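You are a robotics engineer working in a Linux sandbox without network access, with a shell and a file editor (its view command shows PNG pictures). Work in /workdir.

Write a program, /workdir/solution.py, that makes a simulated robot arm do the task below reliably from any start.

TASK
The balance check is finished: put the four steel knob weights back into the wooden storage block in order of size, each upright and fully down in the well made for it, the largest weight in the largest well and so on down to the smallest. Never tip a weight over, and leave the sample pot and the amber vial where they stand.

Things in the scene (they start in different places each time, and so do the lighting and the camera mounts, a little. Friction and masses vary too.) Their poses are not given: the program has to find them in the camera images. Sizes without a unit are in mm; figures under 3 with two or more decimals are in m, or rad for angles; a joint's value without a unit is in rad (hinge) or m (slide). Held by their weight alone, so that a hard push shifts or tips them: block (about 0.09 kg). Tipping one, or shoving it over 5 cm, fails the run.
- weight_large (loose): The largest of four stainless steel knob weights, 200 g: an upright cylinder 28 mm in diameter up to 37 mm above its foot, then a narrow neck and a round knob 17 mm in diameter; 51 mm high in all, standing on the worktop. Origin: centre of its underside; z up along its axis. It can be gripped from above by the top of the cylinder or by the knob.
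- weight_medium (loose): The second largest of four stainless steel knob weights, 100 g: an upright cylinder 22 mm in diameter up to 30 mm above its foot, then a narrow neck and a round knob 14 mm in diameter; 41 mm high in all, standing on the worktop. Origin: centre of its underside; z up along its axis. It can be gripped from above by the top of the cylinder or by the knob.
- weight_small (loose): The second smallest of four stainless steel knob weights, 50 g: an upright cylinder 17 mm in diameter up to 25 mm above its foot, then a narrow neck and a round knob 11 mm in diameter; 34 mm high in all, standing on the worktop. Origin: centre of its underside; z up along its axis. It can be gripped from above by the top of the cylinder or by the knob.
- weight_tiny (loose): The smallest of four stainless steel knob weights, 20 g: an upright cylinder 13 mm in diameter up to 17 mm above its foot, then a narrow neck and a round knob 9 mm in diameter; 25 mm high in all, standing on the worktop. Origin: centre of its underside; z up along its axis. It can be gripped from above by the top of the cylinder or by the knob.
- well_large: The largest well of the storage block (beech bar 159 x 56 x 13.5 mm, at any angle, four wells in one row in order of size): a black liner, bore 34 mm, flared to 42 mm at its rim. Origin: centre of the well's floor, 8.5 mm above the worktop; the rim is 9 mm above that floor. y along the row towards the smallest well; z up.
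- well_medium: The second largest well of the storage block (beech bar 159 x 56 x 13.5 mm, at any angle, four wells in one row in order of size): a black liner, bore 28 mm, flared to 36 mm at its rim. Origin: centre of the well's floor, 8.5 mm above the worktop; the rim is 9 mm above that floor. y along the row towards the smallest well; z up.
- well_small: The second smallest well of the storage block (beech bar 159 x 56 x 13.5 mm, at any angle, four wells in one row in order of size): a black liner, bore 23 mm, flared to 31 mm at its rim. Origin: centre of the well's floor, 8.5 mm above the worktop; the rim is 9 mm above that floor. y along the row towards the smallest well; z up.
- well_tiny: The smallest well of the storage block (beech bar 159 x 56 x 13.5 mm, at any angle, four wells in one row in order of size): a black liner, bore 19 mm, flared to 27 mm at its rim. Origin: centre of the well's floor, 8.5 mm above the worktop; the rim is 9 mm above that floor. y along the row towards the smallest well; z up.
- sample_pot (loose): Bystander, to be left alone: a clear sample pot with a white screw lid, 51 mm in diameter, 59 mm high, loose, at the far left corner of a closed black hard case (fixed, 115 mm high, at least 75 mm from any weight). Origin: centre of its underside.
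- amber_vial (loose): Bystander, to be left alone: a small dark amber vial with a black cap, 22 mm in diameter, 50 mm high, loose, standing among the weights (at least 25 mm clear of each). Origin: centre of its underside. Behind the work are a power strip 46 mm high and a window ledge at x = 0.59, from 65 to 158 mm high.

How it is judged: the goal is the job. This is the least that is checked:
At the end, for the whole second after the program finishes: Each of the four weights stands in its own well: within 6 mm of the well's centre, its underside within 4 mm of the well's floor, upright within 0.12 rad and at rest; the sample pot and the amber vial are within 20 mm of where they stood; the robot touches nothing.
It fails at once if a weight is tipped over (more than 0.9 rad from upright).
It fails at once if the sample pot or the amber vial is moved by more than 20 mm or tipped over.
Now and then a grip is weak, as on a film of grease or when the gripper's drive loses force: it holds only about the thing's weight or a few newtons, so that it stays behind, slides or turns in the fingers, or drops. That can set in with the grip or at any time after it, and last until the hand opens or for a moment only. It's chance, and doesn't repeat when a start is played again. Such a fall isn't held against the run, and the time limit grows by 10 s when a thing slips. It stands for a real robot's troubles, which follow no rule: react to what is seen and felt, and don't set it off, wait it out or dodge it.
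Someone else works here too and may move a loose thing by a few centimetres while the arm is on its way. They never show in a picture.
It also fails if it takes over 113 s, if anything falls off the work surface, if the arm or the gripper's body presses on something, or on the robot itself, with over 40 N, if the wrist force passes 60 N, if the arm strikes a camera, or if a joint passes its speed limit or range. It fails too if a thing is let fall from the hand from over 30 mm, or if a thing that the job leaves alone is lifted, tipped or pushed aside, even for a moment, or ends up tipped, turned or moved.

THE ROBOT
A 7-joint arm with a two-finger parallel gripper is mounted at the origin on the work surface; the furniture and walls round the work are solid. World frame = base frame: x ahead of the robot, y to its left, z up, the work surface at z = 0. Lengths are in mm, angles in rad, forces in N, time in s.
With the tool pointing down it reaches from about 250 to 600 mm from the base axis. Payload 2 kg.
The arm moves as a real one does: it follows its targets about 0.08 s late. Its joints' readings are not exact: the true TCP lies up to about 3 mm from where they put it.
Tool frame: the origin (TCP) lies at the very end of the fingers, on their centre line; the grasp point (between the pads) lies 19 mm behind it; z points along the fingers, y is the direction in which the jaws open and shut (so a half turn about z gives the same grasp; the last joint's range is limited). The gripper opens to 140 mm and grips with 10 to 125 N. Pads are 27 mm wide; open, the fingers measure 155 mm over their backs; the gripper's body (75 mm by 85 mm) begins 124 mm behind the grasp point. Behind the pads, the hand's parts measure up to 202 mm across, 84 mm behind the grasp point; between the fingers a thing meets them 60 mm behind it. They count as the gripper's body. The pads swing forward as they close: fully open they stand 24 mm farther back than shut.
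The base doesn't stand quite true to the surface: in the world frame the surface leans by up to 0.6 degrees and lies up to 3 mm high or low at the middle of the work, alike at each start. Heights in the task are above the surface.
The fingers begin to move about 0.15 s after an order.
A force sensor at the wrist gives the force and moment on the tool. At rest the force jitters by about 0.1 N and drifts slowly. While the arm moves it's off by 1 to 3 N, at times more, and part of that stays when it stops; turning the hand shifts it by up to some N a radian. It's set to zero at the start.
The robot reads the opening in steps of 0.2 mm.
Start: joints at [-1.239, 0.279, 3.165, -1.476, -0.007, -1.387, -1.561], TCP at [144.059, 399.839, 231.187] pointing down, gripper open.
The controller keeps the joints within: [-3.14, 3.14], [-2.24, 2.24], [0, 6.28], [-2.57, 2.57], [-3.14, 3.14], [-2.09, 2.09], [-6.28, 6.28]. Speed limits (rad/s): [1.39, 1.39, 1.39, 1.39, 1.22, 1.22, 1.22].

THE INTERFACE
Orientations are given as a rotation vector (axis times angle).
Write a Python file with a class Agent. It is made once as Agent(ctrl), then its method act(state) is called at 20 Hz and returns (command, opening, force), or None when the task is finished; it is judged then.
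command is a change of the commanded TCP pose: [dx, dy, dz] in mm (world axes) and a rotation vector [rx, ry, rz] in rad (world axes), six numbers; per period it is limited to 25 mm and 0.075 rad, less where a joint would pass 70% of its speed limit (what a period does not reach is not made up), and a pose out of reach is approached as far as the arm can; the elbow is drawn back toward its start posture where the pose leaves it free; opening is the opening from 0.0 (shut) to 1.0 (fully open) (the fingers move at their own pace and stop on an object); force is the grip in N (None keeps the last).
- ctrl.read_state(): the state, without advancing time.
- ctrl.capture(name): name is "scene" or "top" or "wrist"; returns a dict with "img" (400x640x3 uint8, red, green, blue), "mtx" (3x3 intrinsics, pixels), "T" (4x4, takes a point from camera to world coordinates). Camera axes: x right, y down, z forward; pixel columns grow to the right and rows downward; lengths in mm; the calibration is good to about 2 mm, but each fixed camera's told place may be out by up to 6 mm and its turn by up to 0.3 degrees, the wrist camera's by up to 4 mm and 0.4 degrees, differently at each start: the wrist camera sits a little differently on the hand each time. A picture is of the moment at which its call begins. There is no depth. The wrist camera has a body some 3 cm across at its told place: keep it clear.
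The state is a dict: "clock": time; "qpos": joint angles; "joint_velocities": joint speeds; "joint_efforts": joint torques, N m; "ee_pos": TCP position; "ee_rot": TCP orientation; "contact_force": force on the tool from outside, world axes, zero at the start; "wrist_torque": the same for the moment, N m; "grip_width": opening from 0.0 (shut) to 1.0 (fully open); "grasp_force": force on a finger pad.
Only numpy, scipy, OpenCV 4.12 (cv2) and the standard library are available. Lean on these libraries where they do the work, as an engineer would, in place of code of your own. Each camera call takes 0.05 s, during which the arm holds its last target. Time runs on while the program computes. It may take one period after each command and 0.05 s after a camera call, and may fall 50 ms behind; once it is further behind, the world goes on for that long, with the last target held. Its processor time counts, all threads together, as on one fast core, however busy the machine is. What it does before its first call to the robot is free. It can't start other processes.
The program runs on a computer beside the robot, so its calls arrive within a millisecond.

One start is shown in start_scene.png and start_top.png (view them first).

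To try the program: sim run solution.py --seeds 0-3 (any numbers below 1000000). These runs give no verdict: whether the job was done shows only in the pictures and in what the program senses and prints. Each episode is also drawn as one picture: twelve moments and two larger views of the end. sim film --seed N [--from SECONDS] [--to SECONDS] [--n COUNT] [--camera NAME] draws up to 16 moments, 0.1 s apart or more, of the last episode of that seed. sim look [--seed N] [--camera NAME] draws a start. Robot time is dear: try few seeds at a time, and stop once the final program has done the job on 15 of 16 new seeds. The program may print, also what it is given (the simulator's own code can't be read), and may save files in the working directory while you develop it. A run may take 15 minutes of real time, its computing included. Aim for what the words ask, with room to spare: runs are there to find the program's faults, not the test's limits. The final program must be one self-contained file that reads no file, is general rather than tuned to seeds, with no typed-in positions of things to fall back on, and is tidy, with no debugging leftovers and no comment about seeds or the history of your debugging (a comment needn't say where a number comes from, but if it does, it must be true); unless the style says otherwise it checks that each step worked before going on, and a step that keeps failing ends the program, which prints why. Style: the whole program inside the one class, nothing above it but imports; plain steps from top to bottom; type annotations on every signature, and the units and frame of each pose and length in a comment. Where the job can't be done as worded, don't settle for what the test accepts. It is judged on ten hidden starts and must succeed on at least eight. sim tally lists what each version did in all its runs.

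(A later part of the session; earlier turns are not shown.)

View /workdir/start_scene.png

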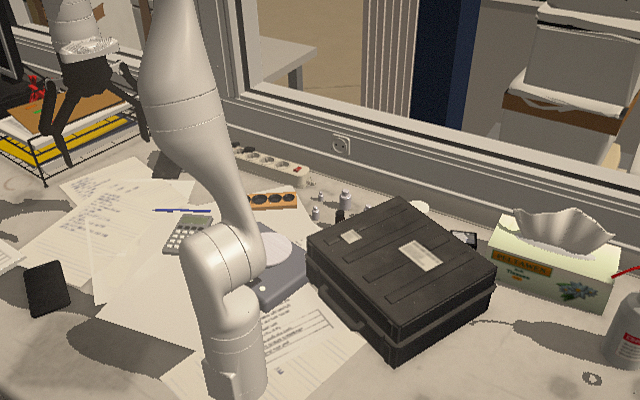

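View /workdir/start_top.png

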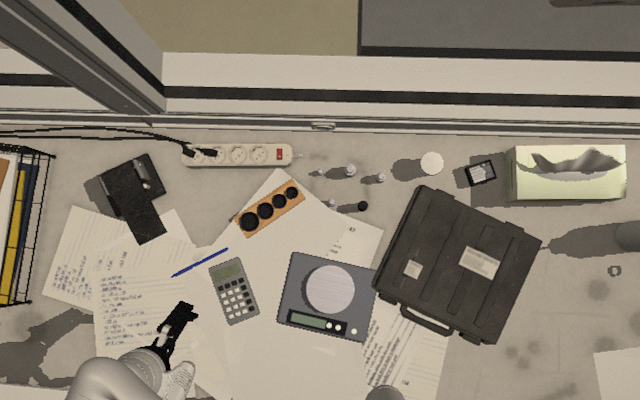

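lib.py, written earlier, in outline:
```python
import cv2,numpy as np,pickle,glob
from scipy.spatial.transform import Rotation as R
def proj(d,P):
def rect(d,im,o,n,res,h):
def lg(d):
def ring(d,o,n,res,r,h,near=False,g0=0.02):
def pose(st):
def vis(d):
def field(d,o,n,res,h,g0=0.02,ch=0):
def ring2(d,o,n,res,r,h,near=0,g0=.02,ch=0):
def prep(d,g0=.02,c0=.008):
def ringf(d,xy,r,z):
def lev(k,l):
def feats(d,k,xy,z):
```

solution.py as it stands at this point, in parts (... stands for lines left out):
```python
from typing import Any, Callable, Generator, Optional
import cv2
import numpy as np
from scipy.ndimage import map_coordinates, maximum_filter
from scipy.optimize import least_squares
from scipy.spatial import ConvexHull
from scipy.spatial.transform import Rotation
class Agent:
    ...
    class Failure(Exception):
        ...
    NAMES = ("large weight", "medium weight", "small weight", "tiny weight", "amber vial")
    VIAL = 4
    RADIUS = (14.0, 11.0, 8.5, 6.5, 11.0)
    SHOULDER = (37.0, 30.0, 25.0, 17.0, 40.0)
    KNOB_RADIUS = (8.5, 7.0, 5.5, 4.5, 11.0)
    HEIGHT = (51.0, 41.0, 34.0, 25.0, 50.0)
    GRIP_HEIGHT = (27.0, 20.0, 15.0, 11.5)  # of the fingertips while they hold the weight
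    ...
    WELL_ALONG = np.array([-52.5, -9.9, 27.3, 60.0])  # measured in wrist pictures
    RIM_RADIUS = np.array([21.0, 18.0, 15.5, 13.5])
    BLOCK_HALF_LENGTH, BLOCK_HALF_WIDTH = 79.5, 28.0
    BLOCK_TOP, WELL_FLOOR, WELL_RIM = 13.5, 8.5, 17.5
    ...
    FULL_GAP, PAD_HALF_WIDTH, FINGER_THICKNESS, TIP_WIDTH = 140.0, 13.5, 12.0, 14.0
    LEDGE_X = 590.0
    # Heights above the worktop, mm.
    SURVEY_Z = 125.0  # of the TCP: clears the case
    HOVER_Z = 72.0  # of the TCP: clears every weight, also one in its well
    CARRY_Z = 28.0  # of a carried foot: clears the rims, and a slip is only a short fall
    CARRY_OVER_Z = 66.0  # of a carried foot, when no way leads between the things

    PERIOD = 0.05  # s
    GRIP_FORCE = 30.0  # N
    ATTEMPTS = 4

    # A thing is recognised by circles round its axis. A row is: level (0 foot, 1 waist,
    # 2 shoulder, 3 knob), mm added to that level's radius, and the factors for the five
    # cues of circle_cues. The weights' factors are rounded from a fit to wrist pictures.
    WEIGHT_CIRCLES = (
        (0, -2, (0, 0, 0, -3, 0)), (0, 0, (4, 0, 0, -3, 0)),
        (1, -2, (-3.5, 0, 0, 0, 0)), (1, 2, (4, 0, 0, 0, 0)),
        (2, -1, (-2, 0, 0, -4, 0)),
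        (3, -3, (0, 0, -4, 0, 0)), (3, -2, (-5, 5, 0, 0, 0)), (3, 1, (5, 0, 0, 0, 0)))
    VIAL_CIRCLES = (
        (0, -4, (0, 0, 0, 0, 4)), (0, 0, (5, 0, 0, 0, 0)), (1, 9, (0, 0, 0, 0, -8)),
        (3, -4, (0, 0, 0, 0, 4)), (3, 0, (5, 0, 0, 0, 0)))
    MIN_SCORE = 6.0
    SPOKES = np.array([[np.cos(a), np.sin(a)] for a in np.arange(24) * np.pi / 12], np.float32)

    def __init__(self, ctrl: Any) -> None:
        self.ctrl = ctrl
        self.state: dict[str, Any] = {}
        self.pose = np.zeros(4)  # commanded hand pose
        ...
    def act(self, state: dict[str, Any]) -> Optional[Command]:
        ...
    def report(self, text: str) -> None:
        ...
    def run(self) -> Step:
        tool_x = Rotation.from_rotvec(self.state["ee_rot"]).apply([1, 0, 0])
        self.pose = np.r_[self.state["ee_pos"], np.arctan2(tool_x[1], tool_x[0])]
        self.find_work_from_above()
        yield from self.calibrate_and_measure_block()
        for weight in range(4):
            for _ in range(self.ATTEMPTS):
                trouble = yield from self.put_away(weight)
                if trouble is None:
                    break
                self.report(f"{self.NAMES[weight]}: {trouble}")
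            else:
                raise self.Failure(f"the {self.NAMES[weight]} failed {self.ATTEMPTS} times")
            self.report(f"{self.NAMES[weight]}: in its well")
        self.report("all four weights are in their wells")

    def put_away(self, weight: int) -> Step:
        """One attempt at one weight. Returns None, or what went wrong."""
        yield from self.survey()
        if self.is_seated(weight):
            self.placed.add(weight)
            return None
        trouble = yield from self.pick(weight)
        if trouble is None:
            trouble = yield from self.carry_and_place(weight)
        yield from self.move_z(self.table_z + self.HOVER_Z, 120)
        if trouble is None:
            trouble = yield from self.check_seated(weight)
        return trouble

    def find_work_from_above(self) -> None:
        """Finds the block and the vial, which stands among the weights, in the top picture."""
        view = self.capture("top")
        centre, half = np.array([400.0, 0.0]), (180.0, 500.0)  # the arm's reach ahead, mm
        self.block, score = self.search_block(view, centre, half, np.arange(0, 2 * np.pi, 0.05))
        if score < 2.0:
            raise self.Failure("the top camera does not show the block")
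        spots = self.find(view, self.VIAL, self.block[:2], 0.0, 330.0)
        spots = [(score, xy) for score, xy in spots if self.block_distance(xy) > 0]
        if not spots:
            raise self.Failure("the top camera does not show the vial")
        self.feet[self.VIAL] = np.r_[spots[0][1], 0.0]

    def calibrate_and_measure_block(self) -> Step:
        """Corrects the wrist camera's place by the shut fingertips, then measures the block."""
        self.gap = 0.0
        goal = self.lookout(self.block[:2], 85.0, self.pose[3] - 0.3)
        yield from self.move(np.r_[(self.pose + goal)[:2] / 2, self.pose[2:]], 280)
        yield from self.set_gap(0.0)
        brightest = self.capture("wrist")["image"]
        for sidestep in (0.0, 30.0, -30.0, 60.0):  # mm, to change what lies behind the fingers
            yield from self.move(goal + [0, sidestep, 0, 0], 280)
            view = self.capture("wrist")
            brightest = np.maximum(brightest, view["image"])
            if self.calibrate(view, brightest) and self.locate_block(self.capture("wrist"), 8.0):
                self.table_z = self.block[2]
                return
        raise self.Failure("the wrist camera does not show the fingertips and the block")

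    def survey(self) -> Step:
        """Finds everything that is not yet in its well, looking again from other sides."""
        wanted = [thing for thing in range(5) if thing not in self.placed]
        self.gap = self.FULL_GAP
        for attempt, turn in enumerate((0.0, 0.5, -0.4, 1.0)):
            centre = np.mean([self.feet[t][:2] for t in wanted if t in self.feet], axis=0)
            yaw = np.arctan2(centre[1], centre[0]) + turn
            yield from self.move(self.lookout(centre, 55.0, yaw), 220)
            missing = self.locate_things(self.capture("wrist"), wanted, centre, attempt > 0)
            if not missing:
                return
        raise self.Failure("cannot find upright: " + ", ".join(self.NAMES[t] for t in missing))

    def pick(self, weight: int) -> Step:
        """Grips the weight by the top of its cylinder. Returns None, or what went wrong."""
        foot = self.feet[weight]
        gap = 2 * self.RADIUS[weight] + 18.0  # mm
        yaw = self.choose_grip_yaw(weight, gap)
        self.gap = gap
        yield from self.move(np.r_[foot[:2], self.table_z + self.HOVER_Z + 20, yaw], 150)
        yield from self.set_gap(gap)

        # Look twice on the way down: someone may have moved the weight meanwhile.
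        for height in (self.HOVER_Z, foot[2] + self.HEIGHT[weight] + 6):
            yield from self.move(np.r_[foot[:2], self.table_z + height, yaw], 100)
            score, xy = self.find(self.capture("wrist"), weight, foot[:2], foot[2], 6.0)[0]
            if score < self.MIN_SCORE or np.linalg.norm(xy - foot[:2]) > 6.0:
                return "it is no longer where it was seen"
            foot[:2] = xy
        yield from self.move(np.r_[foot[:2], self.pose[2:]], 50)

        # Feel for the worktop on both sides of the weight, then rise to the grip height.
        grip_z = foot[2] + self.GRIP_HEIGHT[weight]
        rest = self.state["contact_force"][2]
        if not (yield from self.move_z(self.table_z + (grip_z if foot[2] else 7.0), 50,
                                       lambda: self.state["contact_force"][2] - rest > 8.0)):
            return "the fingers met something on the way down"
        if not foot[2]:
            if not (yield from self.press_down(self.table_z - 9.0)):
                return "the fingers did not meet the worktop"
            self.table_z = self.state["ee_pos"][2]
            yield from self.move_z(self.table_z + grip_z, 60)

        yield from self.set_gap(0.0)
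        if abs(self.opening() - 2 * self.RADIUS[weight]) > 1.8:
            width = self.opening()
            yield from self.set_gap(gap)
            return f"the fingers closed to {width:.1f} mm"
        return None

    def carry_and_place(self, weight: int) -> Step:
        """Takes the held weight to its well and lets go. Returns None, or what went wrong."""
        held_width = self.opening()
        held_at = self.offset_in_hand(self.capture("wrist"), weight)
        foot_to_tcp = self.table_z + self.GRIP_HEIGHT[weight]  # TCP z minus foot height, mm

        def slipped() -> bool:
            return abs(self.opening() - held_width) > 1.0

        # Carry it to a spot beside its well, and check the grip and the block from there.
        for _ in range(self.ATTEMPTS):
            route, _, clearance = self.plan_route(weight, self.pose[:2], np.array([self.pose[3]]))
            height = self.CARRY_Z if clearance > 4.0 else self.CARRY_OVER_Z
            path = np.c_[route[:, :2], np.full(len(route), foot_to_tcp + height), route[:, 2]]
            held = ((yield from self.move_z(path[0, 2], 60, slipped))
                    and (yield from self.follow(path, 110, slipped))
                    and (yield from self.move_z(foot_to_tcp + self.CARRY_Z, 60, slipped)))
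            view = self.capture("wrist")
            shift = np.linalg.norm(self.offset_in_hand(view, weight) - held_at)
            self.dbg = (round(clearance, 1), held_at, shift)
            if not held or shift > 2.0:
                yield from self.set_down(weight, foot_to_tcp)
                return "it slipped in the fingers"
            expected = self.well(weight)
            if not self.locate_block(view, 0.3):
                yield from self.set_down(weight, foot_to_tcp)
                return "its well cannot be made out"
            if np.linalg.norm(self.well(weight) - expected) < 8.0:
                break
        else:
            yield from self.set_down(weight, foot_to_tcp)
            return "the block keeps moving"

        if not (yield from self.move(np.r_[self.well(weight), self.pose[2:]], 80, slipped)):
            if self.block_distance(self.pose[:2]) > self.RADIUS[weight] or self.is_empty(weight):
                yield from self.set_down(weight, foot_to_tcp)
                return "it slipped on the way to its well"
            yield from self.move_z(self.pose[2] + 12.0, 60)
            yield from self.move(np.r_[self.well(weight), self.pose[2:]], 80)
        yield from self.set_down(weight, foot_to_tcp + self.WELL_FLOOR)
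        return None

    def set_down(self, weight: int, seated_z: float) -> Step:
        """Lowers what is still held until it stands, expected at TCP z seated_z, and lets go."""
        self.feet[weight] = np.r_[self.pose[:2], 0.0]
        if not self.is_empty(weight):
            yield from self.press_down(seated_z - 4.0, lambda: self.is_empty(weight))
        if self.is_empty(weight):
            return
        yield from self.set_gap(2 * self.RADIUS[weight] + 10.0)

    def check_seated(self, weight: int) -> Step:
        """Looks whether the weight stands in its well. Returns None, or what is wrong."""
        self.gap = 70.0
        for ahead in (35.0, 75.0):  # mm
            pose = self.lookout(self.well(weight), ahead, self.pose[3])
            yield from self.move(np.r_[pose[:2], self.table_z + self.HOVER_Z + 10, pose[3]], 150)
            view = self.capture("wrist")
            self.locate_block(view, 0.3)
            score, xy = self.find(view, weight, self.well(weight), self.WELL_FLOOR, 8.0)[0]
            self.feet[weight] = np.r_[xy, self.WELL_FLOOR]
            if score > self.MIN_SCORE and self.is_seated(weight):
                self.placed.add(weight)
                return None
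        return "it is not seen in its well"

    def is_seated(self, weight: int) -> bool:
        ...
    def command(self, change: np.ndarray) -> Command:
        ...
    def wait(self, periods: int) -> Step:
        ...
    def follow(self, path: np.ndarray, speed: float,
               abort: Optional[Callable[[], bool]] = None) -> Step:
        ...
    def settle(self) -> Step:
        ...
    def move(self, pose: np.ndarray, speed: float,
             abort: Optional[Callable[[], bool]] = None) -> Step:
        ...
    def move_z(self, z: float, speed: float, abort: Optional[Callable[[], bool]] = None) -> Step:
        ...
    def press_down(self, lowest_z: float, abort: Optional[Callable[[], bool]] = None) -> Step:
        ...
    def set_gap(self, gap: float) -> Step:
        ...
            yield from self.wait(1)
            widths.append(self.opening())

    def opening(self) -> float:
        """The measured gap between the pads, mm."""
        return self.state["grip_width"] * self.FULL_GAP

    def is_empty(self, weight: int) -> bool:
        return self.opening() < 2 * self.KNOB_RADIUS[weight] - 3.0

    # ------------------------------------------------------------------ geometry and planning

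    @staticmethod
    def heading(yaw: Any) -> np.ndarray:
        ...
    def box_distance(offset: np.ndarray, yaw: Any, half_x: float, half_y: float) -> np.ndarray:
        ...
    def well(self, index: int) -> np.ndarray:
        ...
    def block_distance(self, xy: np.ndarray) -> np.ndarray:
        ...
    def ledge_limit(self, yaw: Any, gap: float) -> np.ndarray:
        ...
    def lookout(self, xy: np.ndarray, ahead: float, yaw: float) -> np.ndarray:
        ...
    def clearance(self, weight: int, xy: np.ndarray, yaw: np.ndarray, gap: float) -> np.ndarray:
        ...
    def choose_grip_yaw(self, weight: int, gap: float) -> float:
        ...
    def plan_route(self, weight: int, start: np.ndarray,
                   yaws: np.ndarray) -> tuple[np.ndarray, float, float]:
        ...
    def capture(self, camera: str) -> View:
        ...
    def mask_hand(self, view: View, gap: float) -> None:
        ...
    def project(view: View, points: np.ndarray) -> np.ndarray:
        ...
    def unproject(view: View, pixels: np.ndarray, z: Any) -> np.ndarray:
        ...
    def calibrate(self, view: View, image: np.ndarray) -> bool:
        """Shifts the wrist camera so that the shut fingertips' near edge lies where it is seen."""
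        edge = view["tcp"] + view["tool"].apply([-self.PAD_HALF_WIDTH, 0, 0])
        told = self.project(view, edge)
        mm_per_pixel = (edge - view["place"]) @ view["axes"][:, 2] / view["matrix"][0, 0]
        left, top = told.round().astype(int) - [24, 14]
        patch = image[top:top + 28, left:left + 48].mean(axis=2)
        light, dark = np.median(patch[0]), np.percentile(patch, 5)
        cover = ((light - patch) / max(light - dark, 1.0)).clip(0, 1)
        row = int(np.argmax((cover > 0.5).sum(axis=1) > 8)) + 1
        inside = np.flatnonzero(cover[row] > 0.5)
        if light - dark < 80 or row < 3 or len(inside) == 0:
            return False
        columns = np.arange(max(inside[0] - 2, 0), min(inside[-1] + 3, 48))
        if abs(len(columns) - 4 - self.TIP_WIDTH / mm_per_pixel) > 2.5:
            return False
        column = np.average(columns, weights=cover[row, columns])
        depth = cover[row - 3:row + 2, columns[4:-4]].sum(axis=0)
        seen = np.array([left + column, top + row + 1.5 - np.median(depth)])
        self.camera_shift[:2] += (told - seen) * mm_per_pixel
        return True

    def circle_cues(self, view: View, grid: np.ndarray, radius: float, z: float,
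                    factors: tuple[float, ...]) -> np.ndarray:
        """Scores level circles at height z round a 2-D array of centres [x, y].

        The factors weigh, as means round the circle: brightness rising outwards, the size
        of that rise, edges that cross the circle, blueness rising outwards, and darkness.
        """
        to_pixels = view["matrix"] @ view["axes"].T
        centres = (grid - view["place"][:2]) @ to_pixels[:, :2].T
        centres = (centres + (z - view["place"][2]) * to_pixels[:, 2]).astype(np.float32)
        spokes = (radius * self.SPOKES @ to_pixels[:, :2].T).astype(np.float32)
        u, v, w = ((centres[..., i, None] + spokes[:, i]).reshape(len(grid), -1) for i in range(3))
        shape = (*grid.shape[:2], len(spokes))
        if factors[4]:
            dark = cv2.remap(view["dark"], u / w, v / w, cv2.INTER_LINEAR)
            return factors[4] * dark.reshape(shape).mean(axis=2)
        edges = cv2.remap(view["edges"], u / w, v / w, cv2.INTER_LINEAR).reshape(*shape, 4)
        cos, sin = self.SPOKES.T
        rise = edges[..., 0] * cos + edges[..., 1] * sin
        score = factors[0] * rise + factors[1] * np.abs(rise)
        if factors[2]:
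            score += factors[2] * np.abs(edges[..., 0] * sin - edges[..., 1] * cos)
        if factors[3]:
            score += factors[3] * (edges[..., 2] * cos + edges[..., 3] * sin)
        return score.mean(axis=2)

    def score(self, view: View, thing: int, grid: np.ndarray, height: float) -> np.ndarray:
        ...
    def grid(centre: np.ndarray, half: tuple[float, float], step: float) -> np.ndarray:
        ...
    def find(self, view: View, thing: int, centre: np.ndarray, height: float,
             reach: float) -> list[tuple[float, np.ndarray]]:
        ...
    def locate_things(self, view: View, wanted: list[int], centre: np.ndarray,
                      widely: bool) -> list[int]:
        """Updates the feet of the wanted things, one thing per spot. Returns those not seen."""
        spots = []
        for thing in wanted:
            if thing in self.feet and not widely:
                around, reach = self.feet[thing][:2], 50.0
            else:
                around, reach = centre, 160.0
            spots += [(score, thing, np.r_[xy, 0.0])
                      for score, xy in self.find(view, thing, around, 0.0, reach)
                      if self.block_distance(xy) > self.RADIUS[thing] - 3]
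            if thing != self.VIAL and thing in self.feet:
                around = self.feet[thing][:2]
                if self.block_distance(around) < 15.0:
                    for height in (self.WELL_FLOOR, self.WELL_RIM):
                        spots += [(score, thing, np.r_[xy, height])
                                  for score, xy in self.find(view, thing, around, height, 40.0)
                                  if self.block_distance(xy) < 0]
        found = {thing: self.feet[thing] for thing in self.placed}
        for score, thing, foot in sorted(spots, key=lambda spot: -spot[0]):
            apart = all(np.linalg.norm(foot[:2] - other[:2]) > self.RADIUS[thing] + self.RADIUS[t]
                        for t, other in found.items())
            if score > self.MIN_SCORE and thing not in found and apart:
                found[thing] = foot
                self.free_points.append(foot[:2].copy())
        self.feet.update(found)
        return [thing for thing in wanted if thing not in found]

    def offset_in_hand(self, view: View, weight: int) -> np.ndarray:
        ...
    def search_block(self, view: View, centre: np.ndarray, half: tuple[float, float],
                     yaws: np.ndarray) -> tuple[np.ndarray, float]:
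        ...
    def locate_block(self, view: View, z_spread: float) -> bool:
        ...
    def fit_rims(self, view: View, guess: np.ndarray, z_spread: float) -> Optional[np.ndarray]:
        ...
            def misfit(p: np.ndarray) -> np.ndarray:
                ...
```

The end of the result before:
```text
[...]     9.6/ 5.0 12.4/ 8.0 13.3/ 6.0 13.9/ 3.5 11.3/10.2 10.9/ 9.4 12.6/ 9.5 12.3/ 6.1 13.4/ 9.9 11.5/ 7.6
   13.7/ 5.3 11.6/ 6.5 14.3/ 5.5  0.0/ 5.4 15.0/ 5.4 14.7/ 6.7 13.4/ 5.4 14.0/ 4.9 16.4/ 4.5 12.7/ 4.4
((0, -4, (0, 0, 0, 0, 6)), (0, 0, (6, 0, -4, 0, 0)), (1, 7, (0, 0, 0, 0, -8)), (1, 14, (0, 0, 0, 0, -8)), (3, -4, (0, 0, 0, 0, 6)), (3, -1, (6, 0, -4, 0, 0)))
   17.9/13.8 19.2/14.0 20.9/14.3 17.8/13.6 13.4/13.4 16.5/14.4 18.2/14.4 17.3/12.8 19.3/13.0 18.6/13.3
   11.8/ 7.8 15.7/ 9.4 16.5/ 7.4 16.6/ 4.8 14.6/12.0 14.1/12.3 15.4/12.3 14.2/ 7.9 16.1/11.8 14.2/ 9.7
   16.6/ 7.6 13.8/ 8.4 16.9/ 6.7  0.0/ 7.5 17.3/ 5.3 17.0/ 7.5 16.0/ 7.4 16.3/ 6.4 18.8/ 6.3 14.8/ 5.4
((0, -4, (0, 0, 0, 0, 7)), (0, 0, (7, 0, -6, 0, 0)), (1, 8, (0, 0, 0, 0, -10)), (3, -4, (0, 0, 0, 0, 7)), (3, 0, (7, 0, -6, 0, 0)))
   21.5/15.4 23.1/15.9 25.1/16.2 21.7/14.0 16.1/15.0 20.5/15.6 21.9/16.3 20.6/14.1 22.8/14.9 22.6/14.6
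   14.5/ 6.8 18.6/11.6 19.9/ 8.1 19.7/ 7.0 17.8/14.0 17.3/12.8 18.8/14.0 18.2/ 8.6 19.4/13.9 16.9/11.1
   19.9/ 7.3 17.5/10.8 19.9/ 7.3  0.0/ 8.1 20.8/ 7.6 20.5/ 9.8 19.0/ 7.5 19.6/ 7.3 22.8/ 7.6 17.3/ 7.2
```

```bash
cd /workdir; python3 - <<'E'
s=open('solution.py').read()
def rep(a,b):
    global s
    assert s.count(a)==1,a
    s=s.replace(a,b)
rep('''        (0, -4, (0, 0, 0, 0, 4)), (0, 0, (5, 0, 0, 0, 0)), (1, 9, (0, 0, 0, 0, -8)),
        (3, -4, (0, 0, 0, 0, 4)), (3, 0, (5, 0, 0, 0, 0)))
    MIN_SCORE = 6.0''','''        (0, -4, (0, 0, 0, 0, 7)), (0, 0, (7, 0, -6, 0, 0)), (1, 8, (0, 0, 0, 0, -10)),
        (3, -4, (0, 0, 0, 0, 7)), (3, 0, (7, 0, -6, 0, 0)))
    FIND_SCORE = 15.0  # to believe in a thing anywhere
    CONFIRM_SCORE = 12.0  # to believe in it where it is expected''')
rep('''        self.find_work_from_above()
        yield from self.calibrate_and_measure_block()
''','''        leads = self.find_work_from_above()
        yield from self.calibrate_and_measure_block()
        yield from self.find_the_weights(leads)
''')
rep("yield from self.survey()","yield from self.survey(weight)")
rep('''    def find_work_from_above(self) -> None:
        """Finds the block and the vial, which stands among the weights, in the top picture."""''','''    def find_work_from_above(self) -> list[np.ndarray]:
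        """Finds the block in the top picture. Returns the likeliest spots [x, y] of the vial."""''')
rep('''        spots = [(score, xy) for score, xy in spots if self.block_distance(xy) > 0]
        if not spots:
            raise self.Failure("the top camera does not show the vial")
        self.feet[self.VIAL] = np.r_[spots[0][1], 0.0]
''','''        return [xy for _, xy in spots
                if self.block_distance(xy) > 0 and np.linalg.norm(xy) < 600.0][:3]
''')
rep("                self.table_z = self.block[2]\n","")
a=s.index("    def survey(self)");b=s.index("    def pick(")
s=s[:a]+'''    def find_the_weights(self, leads: list[np.ndarray]) -> Step:
        """Looks round each lead [x, y] in turn: the weights stand round the vial."""
        self.gap = self.FULL_GAP
        for xy in leads:
            yield from self.move(self.lookout(xy, 55.0, np.arctan2(xy[1], xy[0])), 250)
            yield from self.set_gap(self.FULL_GAP)
            self.feet, self.free_points = {}, []
            if len(self.locate_things(self.capture("wrist"), list(range(5)), xy, True)) <= 2:
                return
        raise self.Failure("cannot find the weights")

    def survey(self, weight: int) -> Step:
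        """Finds anew everything that is not yet in its well, if need be from several sides."""
        wanted = [thing for thing in range(5) if thing not in self.placed]
        self.gap = self.FULL_GAP
        unseen = set(wanted)
        for attempt, turn in enumerate((0.0, 0.4, -0.4, 0.9)):
            sought = unseen & set(self.feet) or set(self.feet) - self.placed
            centre = np.mean([self.feet[thing][:2] for thing in sought], axis=0)
            yaw = np.arctan2(centre[1], centre[0]) + turn
            yield from self.move(self.lookout(centre, 60.0, yaw), 250)
            unseen &= set(self.locate_things(self.capture("wrist"), wanted, centre, attempt > 0))
            # Of the other things, the last known spot will do after a second look.
            if not unseen or (attempt > 0 and weight not in unseen and len(self.feet) == 5):
                return
        raise self.Failure("cannot find upright: " + ", ".join(self.NAMES[t] for t in unseen))

'''+s[b:]
rep("if score < self.MIN_SCORE or","if score < self.CONFIRM_SCORE or")
rep("if score > self.MIN_SCORE and self.is","if score > self.CONFIRM_SCORE and self.is")
rep("if score > self.MIN_SCORE and thing","if score > self.FIND_SCORE and thing")
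rep("            self.dbg = (round(clearance, 1), held_at, shift)\n","")
open('solution.py','w').write(s)
E
cat > devtail.py <<'E'

import pickle, time, os, sys
np.set_printoptions(precision=1,suppress=True)
_A=Agent
class Agent(_A):
    def __init__(s,c):
        s.D=[];s.L=[];s.out=[];super().__init__(c)
    def log(s,*a):
        t=f"   [{s.ctrl.read_state()['clock']:.1f}] "+' '.join(str(x) for x in a);s.out.append(t)
    def report(s,t):
        s.out.append(f"{s.state['clock']:.1f} "+t);super().report(t)
    def act(s,st):
        s.L.append((st,s.pose.copy(),s.gap))
        try:r=super().act(st)
        except Exception:
            import traceback;traceback.print_exc(file=sys.stdout);r=None
        if r is None or st['clock']>111 and not hasattr(s,'sv'):s.sv=1;s.save()
        elif len(s.L)%100==0:s.save()
        return r
    def save(s):
        key='%04d'%(s.D[0]['place'][0]*1000%10000)
        pickle.dump((s.D,s.L),open(f'data/r_{key}.pk','wb'));open(f'data/r_{key}.txt','w').write('\n'.join(s.out)+'\n')
    def capture(s,n):
        v=super().capture(n);s.D.append({k:x for k,x in v.items() if k not in('edges','dark','clear')}|dict(st=s.state,tag=sys._getframe(1).f_code.co_name,block=s.block.copy(),table=s.table_z,feet={k:f.copy() for k,f in s.feet.items()}))
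        if len(s.D)==1:print('key %04d'%(v['place'][0]*1000%10000))
        return v
    def find(s,v,t,c,h,r):
        o=super().find(v,t,c,h,r)
        if r<30:s.log('find',sys._getframe(1).f_code.co_name,t,'img',len(s.D)-1,'score %.1f'%o[0][0],'d',o[0][1]-c)
        return o
    def locate_things(s,*a):
        o=super().locate_things(*a);s.log('things img',len(s.D)-1,{k:str(f) for k,f in s.feet.items() if k not in s.placed},'missing',o);return o
    def locate_block(s,*a):
        o=super().locate_block(*a);s.log('block img',len(s.D)-1,o,s.block[:3],round(s.block[3],3));return o
    def plan_route(s,*a):
        o=super().plan_route(*a);s.log('route clear %.1f'%o[2],o[0][0],o[0][-1]);return o
    def press_down(s,z,*a):
        o=yield from super().press_down(z,*a);s.log('press',o,'z %.1f'%s.state['ee_pos'][2],'lowest %.1f'%z,s.state['contact_force'],'w %.1f'%s.opening(),'gf %.1f'%s.state['grasp_force']);return o
    def calibrate(s,*a):
        o=super().calibrate(*a);s.log('cal',o,s.camera_shift);return o
E
cat > dev.sh <<'E'
cat solution.py devtail.py > dev.py; sim run dev.py --seeds $1
E
sh dev.sh 2-3; cat data/r_*.txt
```

```text
seed 2: ran (41.99 s, 0.49 s of it while the program computed)
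  peaks (forces smoothed over 0.04 s; joint_speed as a share of its limit): {'wrist_N': 7.02, 'joint_speed': 0.62}; upsets: ['weight_large was moved 19 mm at 4.4 s']
  printed:
    key 6697
     14.4 s  large weight: the fingers closed to 25.3 mm
     23.1 s  large weight: the fingers closed to 25.3 mm
     31.9 s  large weight: the fingers closed to 25.3 mm
     40.7 s  large weight: the fingers closed to 25.3 mm
     40.7 s  giving up: the large weight failed 4 times
seed 3: ran (8.36 s, 0.31 s of it while the program computed)
  peaks (forces smoothed over 0.04 s; joint_speed as a share of its limit): {'wrist_N': 1.81, 'joint_speed': 0.56}; upsets: ['weight_large was moved 25 mm at 5.2 s']
  printed:
    key 1950
      7.0 s  giving up: the wrist camera does not show the fingertips and the block
seed 2 drawn, picture: /workdir/pics/film_13_2.png
seed 3 drawn, picture: /workdir/pics/film_13_3.png
2 run
   [3.8] cal False [0. 0. 0.]
   [4.9] cal False [0. 0. 0.]
   [5.7] cal False [0. 0. 0.]
   [7.1] cal False [0. 0. 0.]
7.0 giving up: the wrist camera does not show the fingertips and the block
   [3.8] cal True [ 0.2 -2.5  0. ]
   [3.8] block img 3 True [410.5 279.2   6.7] 0.209
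   [5.8] things img 4 {2: '[428.5  63.8   0. ]', 3: '[494.2  27.8   0. ]', 1: '[509.8 100.8   0. ]', 0: '[458.2 124.    0. ]', 4: '[516.5 162.    0. ]'} missing []
   [7.2] things img 5 {2: '[428.5  63.5   0. ]', 3: '[494.2  27.5   0. ]', 1: '[510.  100.2   0. ]', 0: '[458.5 123.    0. ]', 4: '[517.2 162.    0. ]'} missing []
   [7.2] route clear 23.7 [458.5 123.    0.3] [368.7 223.3   0.2]
   [8.8] find pick 0 img 6 score 18.3 d [-0.5  0. ]
   [9.4] find pick 0 img 7 score 18.4 d [-0.2  0. ]
   [11.9] press True z 2.9 lowest -9.0 [-0.1 -0.4 -0. ] w 45.9 gf 0.0
14.4 large weight: the fingers closed to 25.3 mm
   [15.7] things img 8 {2: '[428.5  63.2   0. ]', 3: '[494.2  27.2   0. ]', 1: '[510. 100.   0.]', 0: '[458.5 123.    0. ]', 4: '[517.  160.5   0. ]'} missing []
   [15.7] route clear 23.7 [458.5 123.    0.3] [368.7 223.3   0.2]
   [17.3] find pick 0 img 9 score 19.2 d [-0.2  0.5]
   [17.9] find pick 0 img 10 score 18.5 d [-0.2 -0.2]
   [20.7] press True z 2.9 lowest -6.1 [-0.1 -0.1 -0.2] w 45.9 gf 0.0
23.1 large weight: the fingers closed to 25.3 mm
   [24.5] things img 11 {2: '[428.5  63.5   0. ]', 3: '[494.2  27.2   0. ]', 1: '[510.  100.2   0. ]', 0: '[458.5 123.    0. ]', 4: '[517.  161.2   0. ]'} missing []
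   [24.5] route clear 23.7 [458.5 123.    0.3] [368.7 223.3   0.2]
   [26.1] find pick 0 img 12 score 19.0 d [-0.2  0.5]
   [26.7] find pick 0 img 13 score 18.0 d [0. 0.]
   [29.4] press True z 2.9 lowest -6.1 [-0.1 -0.4  0.2] w 45.9 gf 0.0
31.9 large weight: the fingers closed to 25.3 mm
   [33.2] things img 14 {2: '[428.5  63.5   0. ]', 3: '[494.2  27.2   0. ]', 1: '[510. 100.   0.]', 0: '[458.8 123.2   0. ]', 4: '[516.8 160.5   0. ]'} missing []
   [33.2] route clear 23.5 [458.8 123.2   0.3] [368.7 223.3   0.2]
   [34.8] find pick 0 img 15 score 18.6 d [-0.2  0.5]
   [35.4] find pick 0 img 16 score 18.4 d [-0.2 -0.2]
   [38.2] press True z 2.9 lowest -6.1 [-0.  -0.1  0.2] w 45.9 gf 0.0
40.7 large weight: the fingers closed to 25.3 mm
40.7 giving up: the large weight failed 4 times
```

```bash
cd /workdir; python3 -c "
from lib import *
D,L=pickle.load(open('data/r_6697.pk','rb'))
for st,p,g in L:
    if 10.3<st['clock']<14.3:print('%.2f'%st['clock'],p[2].round(1),st['ee_pos'][2].round(1),g,round(st['grip_width']*140,1),round(st['grasp_force'],1),st['contact_force'].round(1))
D2,L=pickle.load(open('data/r_1950.pk','rb'))
z=lambda i:cv2.resize(i[180:236,282:338,::-1].copy(),None,fx=6,fy=6,interpolation=cv2.INTER_NEAREST)
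cv2.imwrite('m.png',np.vstack([np.hstack([z(d['image']) for d in D2[1:6]]),np.hstack([z(d['image']) for d in (D[1],D[2],D[6],D[7],D[9])])]))"
```

View /workdir/m.png

```text
10.34 30.8 34.2 46.0 45.9 0.0 [-0.2 -0.2  0.3]
10.39 28.4 31.8 46.0 45.9 0.0 [-0.3 -0.1  0.2]
10.44 26.0 29.4 46.0 45.9 0.0 [ 0.1 -0.3  0.1]
10.49 23.7 27.1 46.0 45.9 0.0 [-0.5 -0.4 -0.2]
10.54 21.3 24.7 46.0 45.9 0.0 [-0.2 -0.2 -0.1]
10.59 18.9 22.3 46.0 45.9 0.0 [-0.1 -0.3  0.2]
10.64 16.5 19.9 46.0 45.9 0.0 [ 0.2 -0.1 -0.3]
10.69 14.1 17.5 46.0 45.9 0.0 [0.5 0.4 0.4]
10.74 12.0 15.2 46.0 45.9 0.0 [ 0.1 -0.  -0.1]
10.79 10.2 12.9 46.0 45.9 0.0 [-0.2 -0.4 -0.1]
10.84 8.8 10.9 46.0 45.9 0.0 [-0.3 -0.7 -0.3]
10.89 7.8 9.3 46.0 45.9 0.0 [-0.2 -0.4  0.2]
10.94 7.2 8.1 46.0 45.9 0.0 [-0.2 -0.5 -0.2]
10.99 7.0 7.3 46.0 45.9 0.0 [ 0.3 -0.5 -0.2]
11.04 7.0 6.9 46.0 45.9 0.0 [-0.  -0.3  0. ]
11.09 7.0 6.8 46.0 45.9 0.0 [-0.1 -0.4 -0. ]
11.14 7.0 6.8 46.0 45.9 0.0 [ 0.1 -0.5 -0.1]
11.19 6.4 6.8 46.0 45.9 0.0 [-0.  -0.5  0.4]
11.24 5.8 6.6 46.0 45.9 0.0 [-0.1 -0.5  0.4]
11.29 5.2 6.1 46.0 45.9 0.0 [-0.1 -0.2  0.4]
11.34 4.6 5.5 46.0 45.9 0.0 [-0.2 -0.4 -0.1]
11.39 4.0 4.9 46.0 45.9 0.0 [-0.4 -0.6  0.1]
11.44 3.4 4.3 46.0 45.9 0.0 [-0.2 -0.6  0.1]
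11.49 2.8 3.7 46.0 45.9 0.0 [-0.4 -0.4 -0. ]
11.54 2.2 3.1 46.0 45.9 0.0 [-0.1 -0.5  0.2]
11.59 1.6 2.6 46.0 45.9 2.9 [-2.4 -0.7  6.2]
11.64 1.6 2.6 46.0 45.9 3.6 [-2.4 -0.4  7.2]
11.69 1.6 2.6 46.0 45.9 2.9 [-2.1 -0.9  5.9]
11.74 1.6 2.6 46.0 45.9 2.5 [-2.1 -0.7  5.1]
11.79 2.4 2.7 46.0 45.9 1.8 [-1.5 -0.4  3.6]
11.84 2.4 2.8 46.0 45.9 0.0 [-0.1 -0.3 -0.1]
11.89 2.4 2.9 46.0 45.9 0.0 [-0.1 -0.4 -0. ]
11.94 2.7 2.8 46.0 45.9 0.0 [-0.1 -0.4  0. ]
11.99 3.4 2.9 46.0 45.9 0.0 [-0.2 -0.3 -0. ]
12.04 4.5 3.2 46.0 45.9 0.0 [-0.2 -0.5 -0.4]
12.09 6.1 4.0 46.0 45.9 0.0 [-0.1 -0.2 -0.4]
12.14 8.2 5.3 46.0 45.9 0.0 [-0.1 -0.1 -0.8]
12.19 10.7 7.1 46.0 45.9 0.0 [ 0.1 -0.3 -0.3]
12.24 13.4 9.4 46.0 45.9 0.0 [ 0.3 -0.5 -0.7]
12.29 16.2 12.0 46.0 45.9 0.0 [ 0.  -0.5 -0.3]
12.34 18.9 14.8 46.0 45.9 0.0 [ 0.1 -0.3 -0. ]
12.39 21.6 17.6 46.0 45.9 0.0 [-0.1 -0.2  0.1]
12.44 24.2 20.4 46.0 45.9 0.0 [ 0.3 -0.4 -0. ]
12.49 26.2 23.0 46.0 45.9 0.0 [ 0.1 -0.9 -0.1]
12.54 27.8 25.4 46.0 45.9 0.0 [-0.1 -0.3  0.1]
12.59 29.0 27.3 46.0 45.9 0.0 [-0.3 -0.6 -0.1]
12.64 29.6 28.7 46.0 45.9 0.0 [-0.5 -0.6  0.6]
12.69 29.9 29.6 46.0 45.9 0.0 [-0.2 -0.5  0.5]
12.74 29.9 30.0 46.0 45.9 0.0 [-0.1 -0.2  0.2]
12.79 29.9 30.1 46.0 45.9 0.0 [-0.3 -0.4 -0. ]
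12.84 29.9 30.1 46.0 45.9 0.0 [ 0.1 -0.2 -0. ]
12.89 29.9 30.0 0.0 45.9 0.0 [-0.3  0.   0.2]
12.94 29.9 30.0 0.0 45.9 0.0 [-0.3 -0.4  0.1]
12.99 29.9 29.9 0.0 45.9 0.0 [-0.1 -0.5  0.1]
13.04 29.9 29.9 0.0 36.1 0.0 [-0.1 -0.3 -0. ]
13.09 29.9 30.0 0.0 25.3 31.6 [-1.3 -0.4  3.3]
13.14 29.9 30.1 0.0 25.3 31.3 [-0.4 -0.4  1.2]
13.19 29.9 30.1 0.0 25.3 31.2 [-0.3 -0.5  0.6]
13.24 29.9 30.1 0.0 25.3 31.2 [-0.5 -0.4  0.6]
13.29 29.9 30.1 46.0 25.3 31.2 [-0.2 -0.3  0.9]
13.34 29.9 30.1 46.0 25.3 31.2 [-0.2 -0.5  0.9]
13.39 29.9 30.1 46.0 25.3 31.2 [-0.2 -0.2  0.9]
13.44 29.9 30.0 46.0 35.3 0.0 [-0.3 -0.4 -0. ]
13.49 29.9 29.9 46.0 45.2 0.0 [-0.2 -0.4  0.1]
13.54 29.9 29.9 46.0 45.9 0.0 [-0.5 -0.4  0.1]
13.59 30.3 29.9 46.0 45.9 0.0 [-0.6 -0.6 -0.3]
13.64 31.8 30.2 46.0 45.9 0.0 [-0.  -0.4 -0.4]
13.69 34.1 31.1 46.0 45.9 0.0 [-0.  -0.4 -0.7]
13.74 37.4 32.9 46.0 45.9 0.0 [-0.3 -0.7 -1.3]
13.79 41.6 35.6 46.0 45.9 0.0 [-0.1 -0.8 -0.8]
13.84 46.8 39.4 46.0 45.9 0.0 [ 0.  -0.7 -0.9]
13.89 52.4 44.1 46.0 45.9 0.0 [-0.4 -0.1 -0.4]
13.94 58.0 49.5 46.0 45.9 0.0 [ 0.1  0.1 -0.3]
13.99 63.2 55.2 46.0 45.9 0.0 [-0.5 -0.3  0. ]
14.04 67.4 60.7 46.0 45.9 0.0 [-0.3 -0.1  0.4]
14.09 70.7 65.5 46.0 45.9 0.0 [ 0.6 -0.5  0.7]
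14.14 73.0 69.4 46.0 45.9 0.0 [0.4 0.  1. ]
14.19 74.4 72.3 46.0 45.9 0.0 [-0.2 -0.2  1. ]
14.24 74.9 74.2 46.0 45.9 0.0 [-0.2 -0.1  0.4]
14.29 74.9 75.2 46.0 45.9 0.0 [-0.1 -0.2 -0.1]
```

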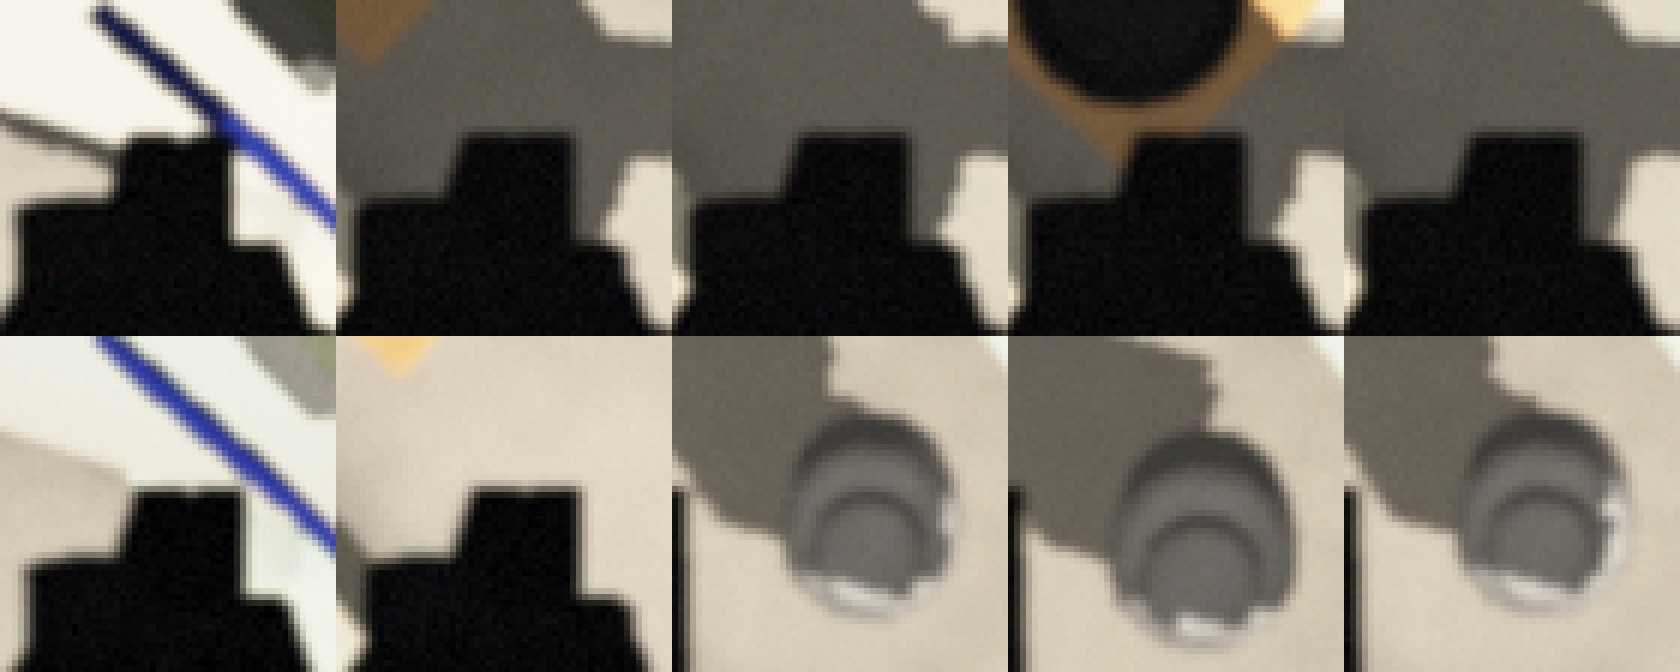

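```bash
cd /workdir; cat > ed.py <<'E'
s=open('solution.py').read()
def rep(a,b):
    global s
    assert s.count(a)==1,(s.count(a),a)
    s=s.replace(a,b)
def span(a,b,t):
    global s
    i=s.index(a);j=s.index(b,i);s=s[:i]+t+s[j:]
def done(): open('solution.py','w').write(s)
E
python3 - <<'E'
from ed import *
span('        light, dark = np.median(patch[0])','    def circle_cues','''        dark = np.median(patch[-4:, 19:29])
        _, labels = cv2.connectedComponents((patch < dark + 22).astype(np.uint8), connectivity=4)
        fingers = labels == labels[-1, 24]
        row = int(np.argmax(fingers.sum(axis=1) > 5))
        columns = np.flatnonzero(fingers[min(row + 1, 27)])
        if not (4 <= row <= 23 and 4 <= columns[0] and columns[-1] <= 43 and len(columns) > 8):
            return False

        def overhang(profile: np.ndarray) -> float:
            """How far, pixels, the edge lies beyond the second pixel of an outward profile."""
            contrast = profile[-1] - dark
            if contrast < 35:
                return np.nan
            return (1 - (profile - dark) / contrast).clip(0, 1).sum() - 1.5

        first, last = columns[0], columns[-1]
        sides = np.array([first - overhang(patch[row + 1, first - 3:first + 2][::-1]),
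                          last + overhang(patch[row + 1, last - 1:last + 4])])
        front = row - np.median([overhang(patch[row - 3:row + 2, c][::-1]) for c in columns[2:-2]])
        if not (abs(np.ptp(sides) * mm_per_pixel - self.TIP_WIDTH) < 1.5 and np.isfinite(front)):
            return False
        self.camera_shift[:2] += (told - [left + sides.mean(), top + front]) * mm_per_pixel
        return True

''')
rep('''        yield from self.set_gap(0.0)
        if abs(self.opening() - 2 * self.RADIUS[weight]) > 1.8:
''','''        for self.gap in np.arange(gap, 2 * self.RADIUS[weight] - 1.0, -2.0):
            yield from self.wait(1)
        yield from self.set_gap(0.0)
        if abs(self.opening() + self.SQUEEZE - 2 * self.RADIUS[weight]) > 2.0:
''')
rep("    GRIP_FORCE = 30.0  # N\n","    GRIP_FORCE = 30.0  # N\n    SQUEEZE = 2.4  # mm by which the opening reads low at that force\n")
rep('''    def is_empty(self, weight: int) -> bool:
        return self.opening() < 2 * self.KNOB_RADIUS[weight] - 3.0''','''    def is_empty(self) -> bool:
        return self.opening() < 3.0''')
import ed
ed.s=ed.s.replace("lambda: self.is_empty(weight)","self.is_empty").replace("is_empty(weight)","is_empty()")
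done()
E
cat > t12.py <<'E'
from lib import *
import solution
for f in ('6697','1950'):
    D,L=pickle.load(open(f'data/r_{f}.pk','rb'))
    for d in D[1:6]:
        if d['tag'].startswith('cal'):
            a=solution.Agent(None);print(f,a.calibrate(d,d['image']),a.camera_shift)
class C:
    def read_state(s):return s.d['st']
    def capture(s,n):return s.d
c=C()
for si,f in enumerate(sorted(glob.glob('data/p1*'))+sorted(glob.glob('data/p2*'))):
    D,L=pickle.load(open(f,'rb'));W=[d for d in D if d['cam']=='wrist'];a=solution.Agent(c)
    c.d=W[4] if si<4 else W[0];v=a.capture('wrist');print(a.calibrate(v,v['image']),a.camera_shift)
E
python3 t12.py; rm data/r_*; sh dev.sh 2-3; cat data/r_*.txt
```

```text
6697 True [ 0.235 -2.736  0.   ]
6697 True [ 0.017 -2.492  0.   ]
6697 True [-0.297  0.046  0.   ]
1950 True [ 1.54  -0.363  0.   ]
1950 True [ 1.128 -0.046  0.   ]
1950 True [ 1.173 -0.066  0.   ]
1950 True [ 1.08  -0.046  0.   ]
1950 True [ 1.046 -0.065  0.   ]
True [ 3.694 -1.63   0.   ]
True [ 1.273 -0.264  0.   ]
True [0.968 1.548 0.   ]
True [ 0.138 -2.65   0.   ]
True [ 0.245 -1.055  0.   ]
False [0. 0. 0.]
False [0. 0. 0.]
True [ 2.337 -1.06   0.   ]
True [ 4.06  -1.375  0.   ]
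False [0. 0. 0.]
seed 2: ran (42.56 s, 1.31 s of it while the program computed)
  peaks (forces smoothed over 0.04 s; joint_speed as a share of its limit): {'wrist_N': 6.67, 'joint_speed': 0.52}; upsets: ['weight_large was moved 19 mm at 4.2 s']
  printed:
    key 6697
     22.6 s  large weight: it is not seen in its well
     32.3 s  large weight: the fingers closed to 0.2 mm
     40.9 s  giving up: cannot find upright: large weight
seed 3: ran (34.72 s, 1.52 s of it while the program computed)
  peaks (forces smoothed over 0.04 s; joint_speed as a share of its limit): {'wrist_N': 9.0, 'joint_speed': 0.53}; upsets: ['weight_large was moved 25 mm at 4.2 s']
  printed:
    key 1950
     24.3 s  large weight: it is not seen in its well
     33.2 s  giving up: cannot find upright: large weight
seed 2 drawn, picture: /workdir/pics/film_15_2.png
seed 3 drawn, picture: /workdir/pics/film_15_3.png
2 run
   [3.9] cal True [ 1.5 -0.3  0. ]
   [4.0] block img 3 True [415.5 276.5  10. ] 3.29
   [6.4] things img 4 {2: '[499.8  21.2   0. ]', 3: '[441.5 130.8   0. ]', 0: '[410.2  81.    0. ]', 1: '[508.8 160.8   0. ]', 4: '[514.5  96.2   0. ]'} missing []
   [7.4] things img 5 {2: '[500.   21.2   0. ]', 3: '[441.2 130.8   0. ]', 0: '[410.2  81.    0. ]', 1: '[508.8 161.2   0. ]', 4: '[515.   96.8   0. ]'} missing []
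   [7.4] route clear 15.2 [410.2  81.    0.2] [474.2 238.7   0.1]
   [9.9] find pick 0 img 6 score 16.2 d [-1.2  0. ]
   [10.5] find pick 0 img 7 score 16.3 d [-0.2  0.2]
   [13.0] press True z 3.0 lowest -9.0 [ 0.  -0.2 -0.4] w 45.9 gf 0.0
   [14.8] find offset_in_hand 0 img 8 score 12.2 d [-0.8  0.8]
   [14.8] route clear 16.3 [408.8  81.2   0.2] [474.2 238.7   0.1]
   [18.3] find offset_in_hand 0 img 9 score 11.9 d [-0.8  0.5]
   [18.3] block img 9 True [414.8 276.7   8.6] 3.291
   [21.4] press True z 37.7 lowest 34.5 [-0.1 -0.4 -1.7] w 25.3 gf 30.7
   [23.5] block img 10 True [415.4 277.2   8.6] 3.289
   [23.5] find check_seated 0 img 10 score 6.6 d [-0.2 -7.8]
   [24.4] block img 11 True [415.7 277.5   8.6] 3.289
   [24.4] find check_seated 0 img 11 score 7.9 d [-3. -7.]
24.3 large weight: it is not seen in its well
   [26.0] things img 12 {2: '[500.2  20.5   0. ]', 3: '[441.2 130.8   0. ]', 0: '[464.6 278.2   8.5]', 1: '[509.5 161.8   0. ]', 4: '[514.  98.   0.]'} missing [0]
   [28.1] things img 13 {2: '[500.2  20.5   0. ]', 3: '[442.4 130.5   0. ]', 0: '[464.6 278.2   8.5]', 1: '[509.9 161.5   0. ]', 4: '[514.  98.   0.]'} missing [0, 2, 4]
   [30.4] things img 14 {2: '[500.2  20.5   0. ]', 3: '[441.9 131.2   0. ]', 0: '[464.6 278.2   8.5]', 1: '[509.6 162.5   0. ]', 4: '[514.  98.   0.]'} missing [0, 2, 4]
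   [33.4] things img 15 {2: '[500.2  20.5   0. ]', 3: '[441.9 131.2   0. ]', 0: '[464.6 278.2   8.5]', 1: '[510.6 161.5   0. ]', 4: '[514.  98.   0.]'} missing [0, 2, 3, 4]
33.2 giving up: cannot find upright: large weight
   [3.6] cal True [ 0.2 -2.7  0. ]
   [3.7] block img 3 True [410.4 279.1   6.7] 0.209
   [5.7] things img 4 {2: '[428.2  63.8   0. ]', 3: '[494.   27.5   0. ]', 1: '[509.5 100.8   0. ]', 4: '[516.2 162.5   0. ]', 0: '[458. 124.   0.]'} missing []
   [7.1] things img 5 {2: '[428.2  63.5   0. ]', 3: '[494.2  27.5   0. ]', 1: '[509.8 100.5   0. ]', 4: '[517.2 161.5   0. ]', 0: '[458.2 123.    0. ]'} missing []
   [7.1] route clear 23.6 [458.2 123.    0.3] [368.5 223.2   0.2]
   [8.7] find pick 0 img 6 score 18.4 d [-0.5  0. ]
   [9.3] find pick 0 img 7 score 18.4 d [-0.5  0. ]
   [11.8] press True z 2.9 lowest -9.0 [ 0.1 -0.6  0.2] w 45.9 gf 0.0
   [13.7] find offset_in_hand 0 img 8 score 15.6 d [-1.   0.5]
   [13.7] route clear 24.6 [457.2 123.    0.3] [368.5 223.2   0.2]
   [16.6] find offset_in_hand 0 img 9 score 13.8 d [-0.8  0.8]
   [16.6] block img 9 True [408.6 277.8   6.7] 0.209
   [19.8] press True z 37.2 lowest 34.4 [-0.3  0.  -2.1] w 25.3 gf 30.8
   [21.9] block img 10 True [409.1 278.7   6.7] 0.205
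   [21.9] find check_seated 0 img 10 score 7.7 d [ 0.2 -8.2]
   [22.7] block img 11 True [409.6 279.1   6.5] 0.206
   [22.7] find check_seated 0 img 11 score 7.6 d [-1.5 -7.8]
22.6 large weight: it is not seen in its well
   [24.4] things img 12 {2: '[428.2  63.2   0. ]', 3: '[494.   27.5   0. ]', 1: '[509.8 100.2   0. ]', 4: '[516.2 162.    0. ]', 0: '[356.8 260.6   8.5]'} missing [0]
   [26.7] things img 13 {2: '[428.2  63.2   0. ]', 3: '[494.   27.5   0. ]', 1: '[509.3 100.1   0. ]', 4: '[514.5 161.9   0. ]', 0: '[396.3 274.1  17.5]'} missing [2, 3]
   [26.7] route clear 92.3 [396.3 274.1   0.4] [367.7 223.4   0.2]
   [28.8] find pick 0 img 14 score 12.5 d [-2.   0.8]
   [29.1] find pick 0 img 15 score 12.8 d [-0.2 -0.8]
32.3 large weight: the fingers closed to 0.2 mm
   [33.7] things img 16 {2: '[428.2  63.5   0. ]', 3: '[494.   27.5   0. ]', 1: '[509.8 100.6   0. ]', 4: '[516.  161.1   0. ]', 0: '[394.  274.1  17.5]'} missing [0]
   [35.8] things img 17 {2: '[428.2  63.5   0. ]', 3: '[494.   27.5   0. ]', 1: '[509.8 100.6   0. ]', 4: '[516.3 162.9   0. ]', 0: '[394.  274.1  17.5]'} missing [0, 1, 2, 3]
   [38.1] things img 18 {2: '[428.2  63.5   0. ]', 3: '[494.   27.5   0. ]', 1: '[509.8 100.6   0. ]', 4: '[516.3 162.9   0. ]', 0: '[394.  274.1  17.5]'} missing [0, 1, 2, 3, 4]
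   [41.3] things img 19 {2: '[428.2  63.5   0. ]', 3: '[494.   27.5   0. ]', 1: '[509.8 100.6   0. ]', 4: '[516.8 162.6   0. ]', 0: '[394.  274.1  17.5]'} missing [0, 1, 2, 3]
40.9 giving up: cannot find upright: large weight
```

```bash
cd /workdir; cat > show.py <<'E'
from lib import *
import sys
# usage: key:idx,idx ...
rows=[]
for a in sys.argv[1:]:
    k,ii=a.split(':');D,L=pickle.load(open(f'data/r_{k}.pk','rb'))
    rows.append(np.hstack([cv2.resize(D[int(i)]['image'][90:290,190:430,::-1].copy(),None,fx=2,fy=2,interpolation=cv2.INTER_CUBIC) for i in ii.split(',')]))
cv2.imwrite('m.png',np.vstack(rows))
E
python3 show.py 1950:8,9,10,11 6697:8,9,10,11
```

View /workdir/m.png

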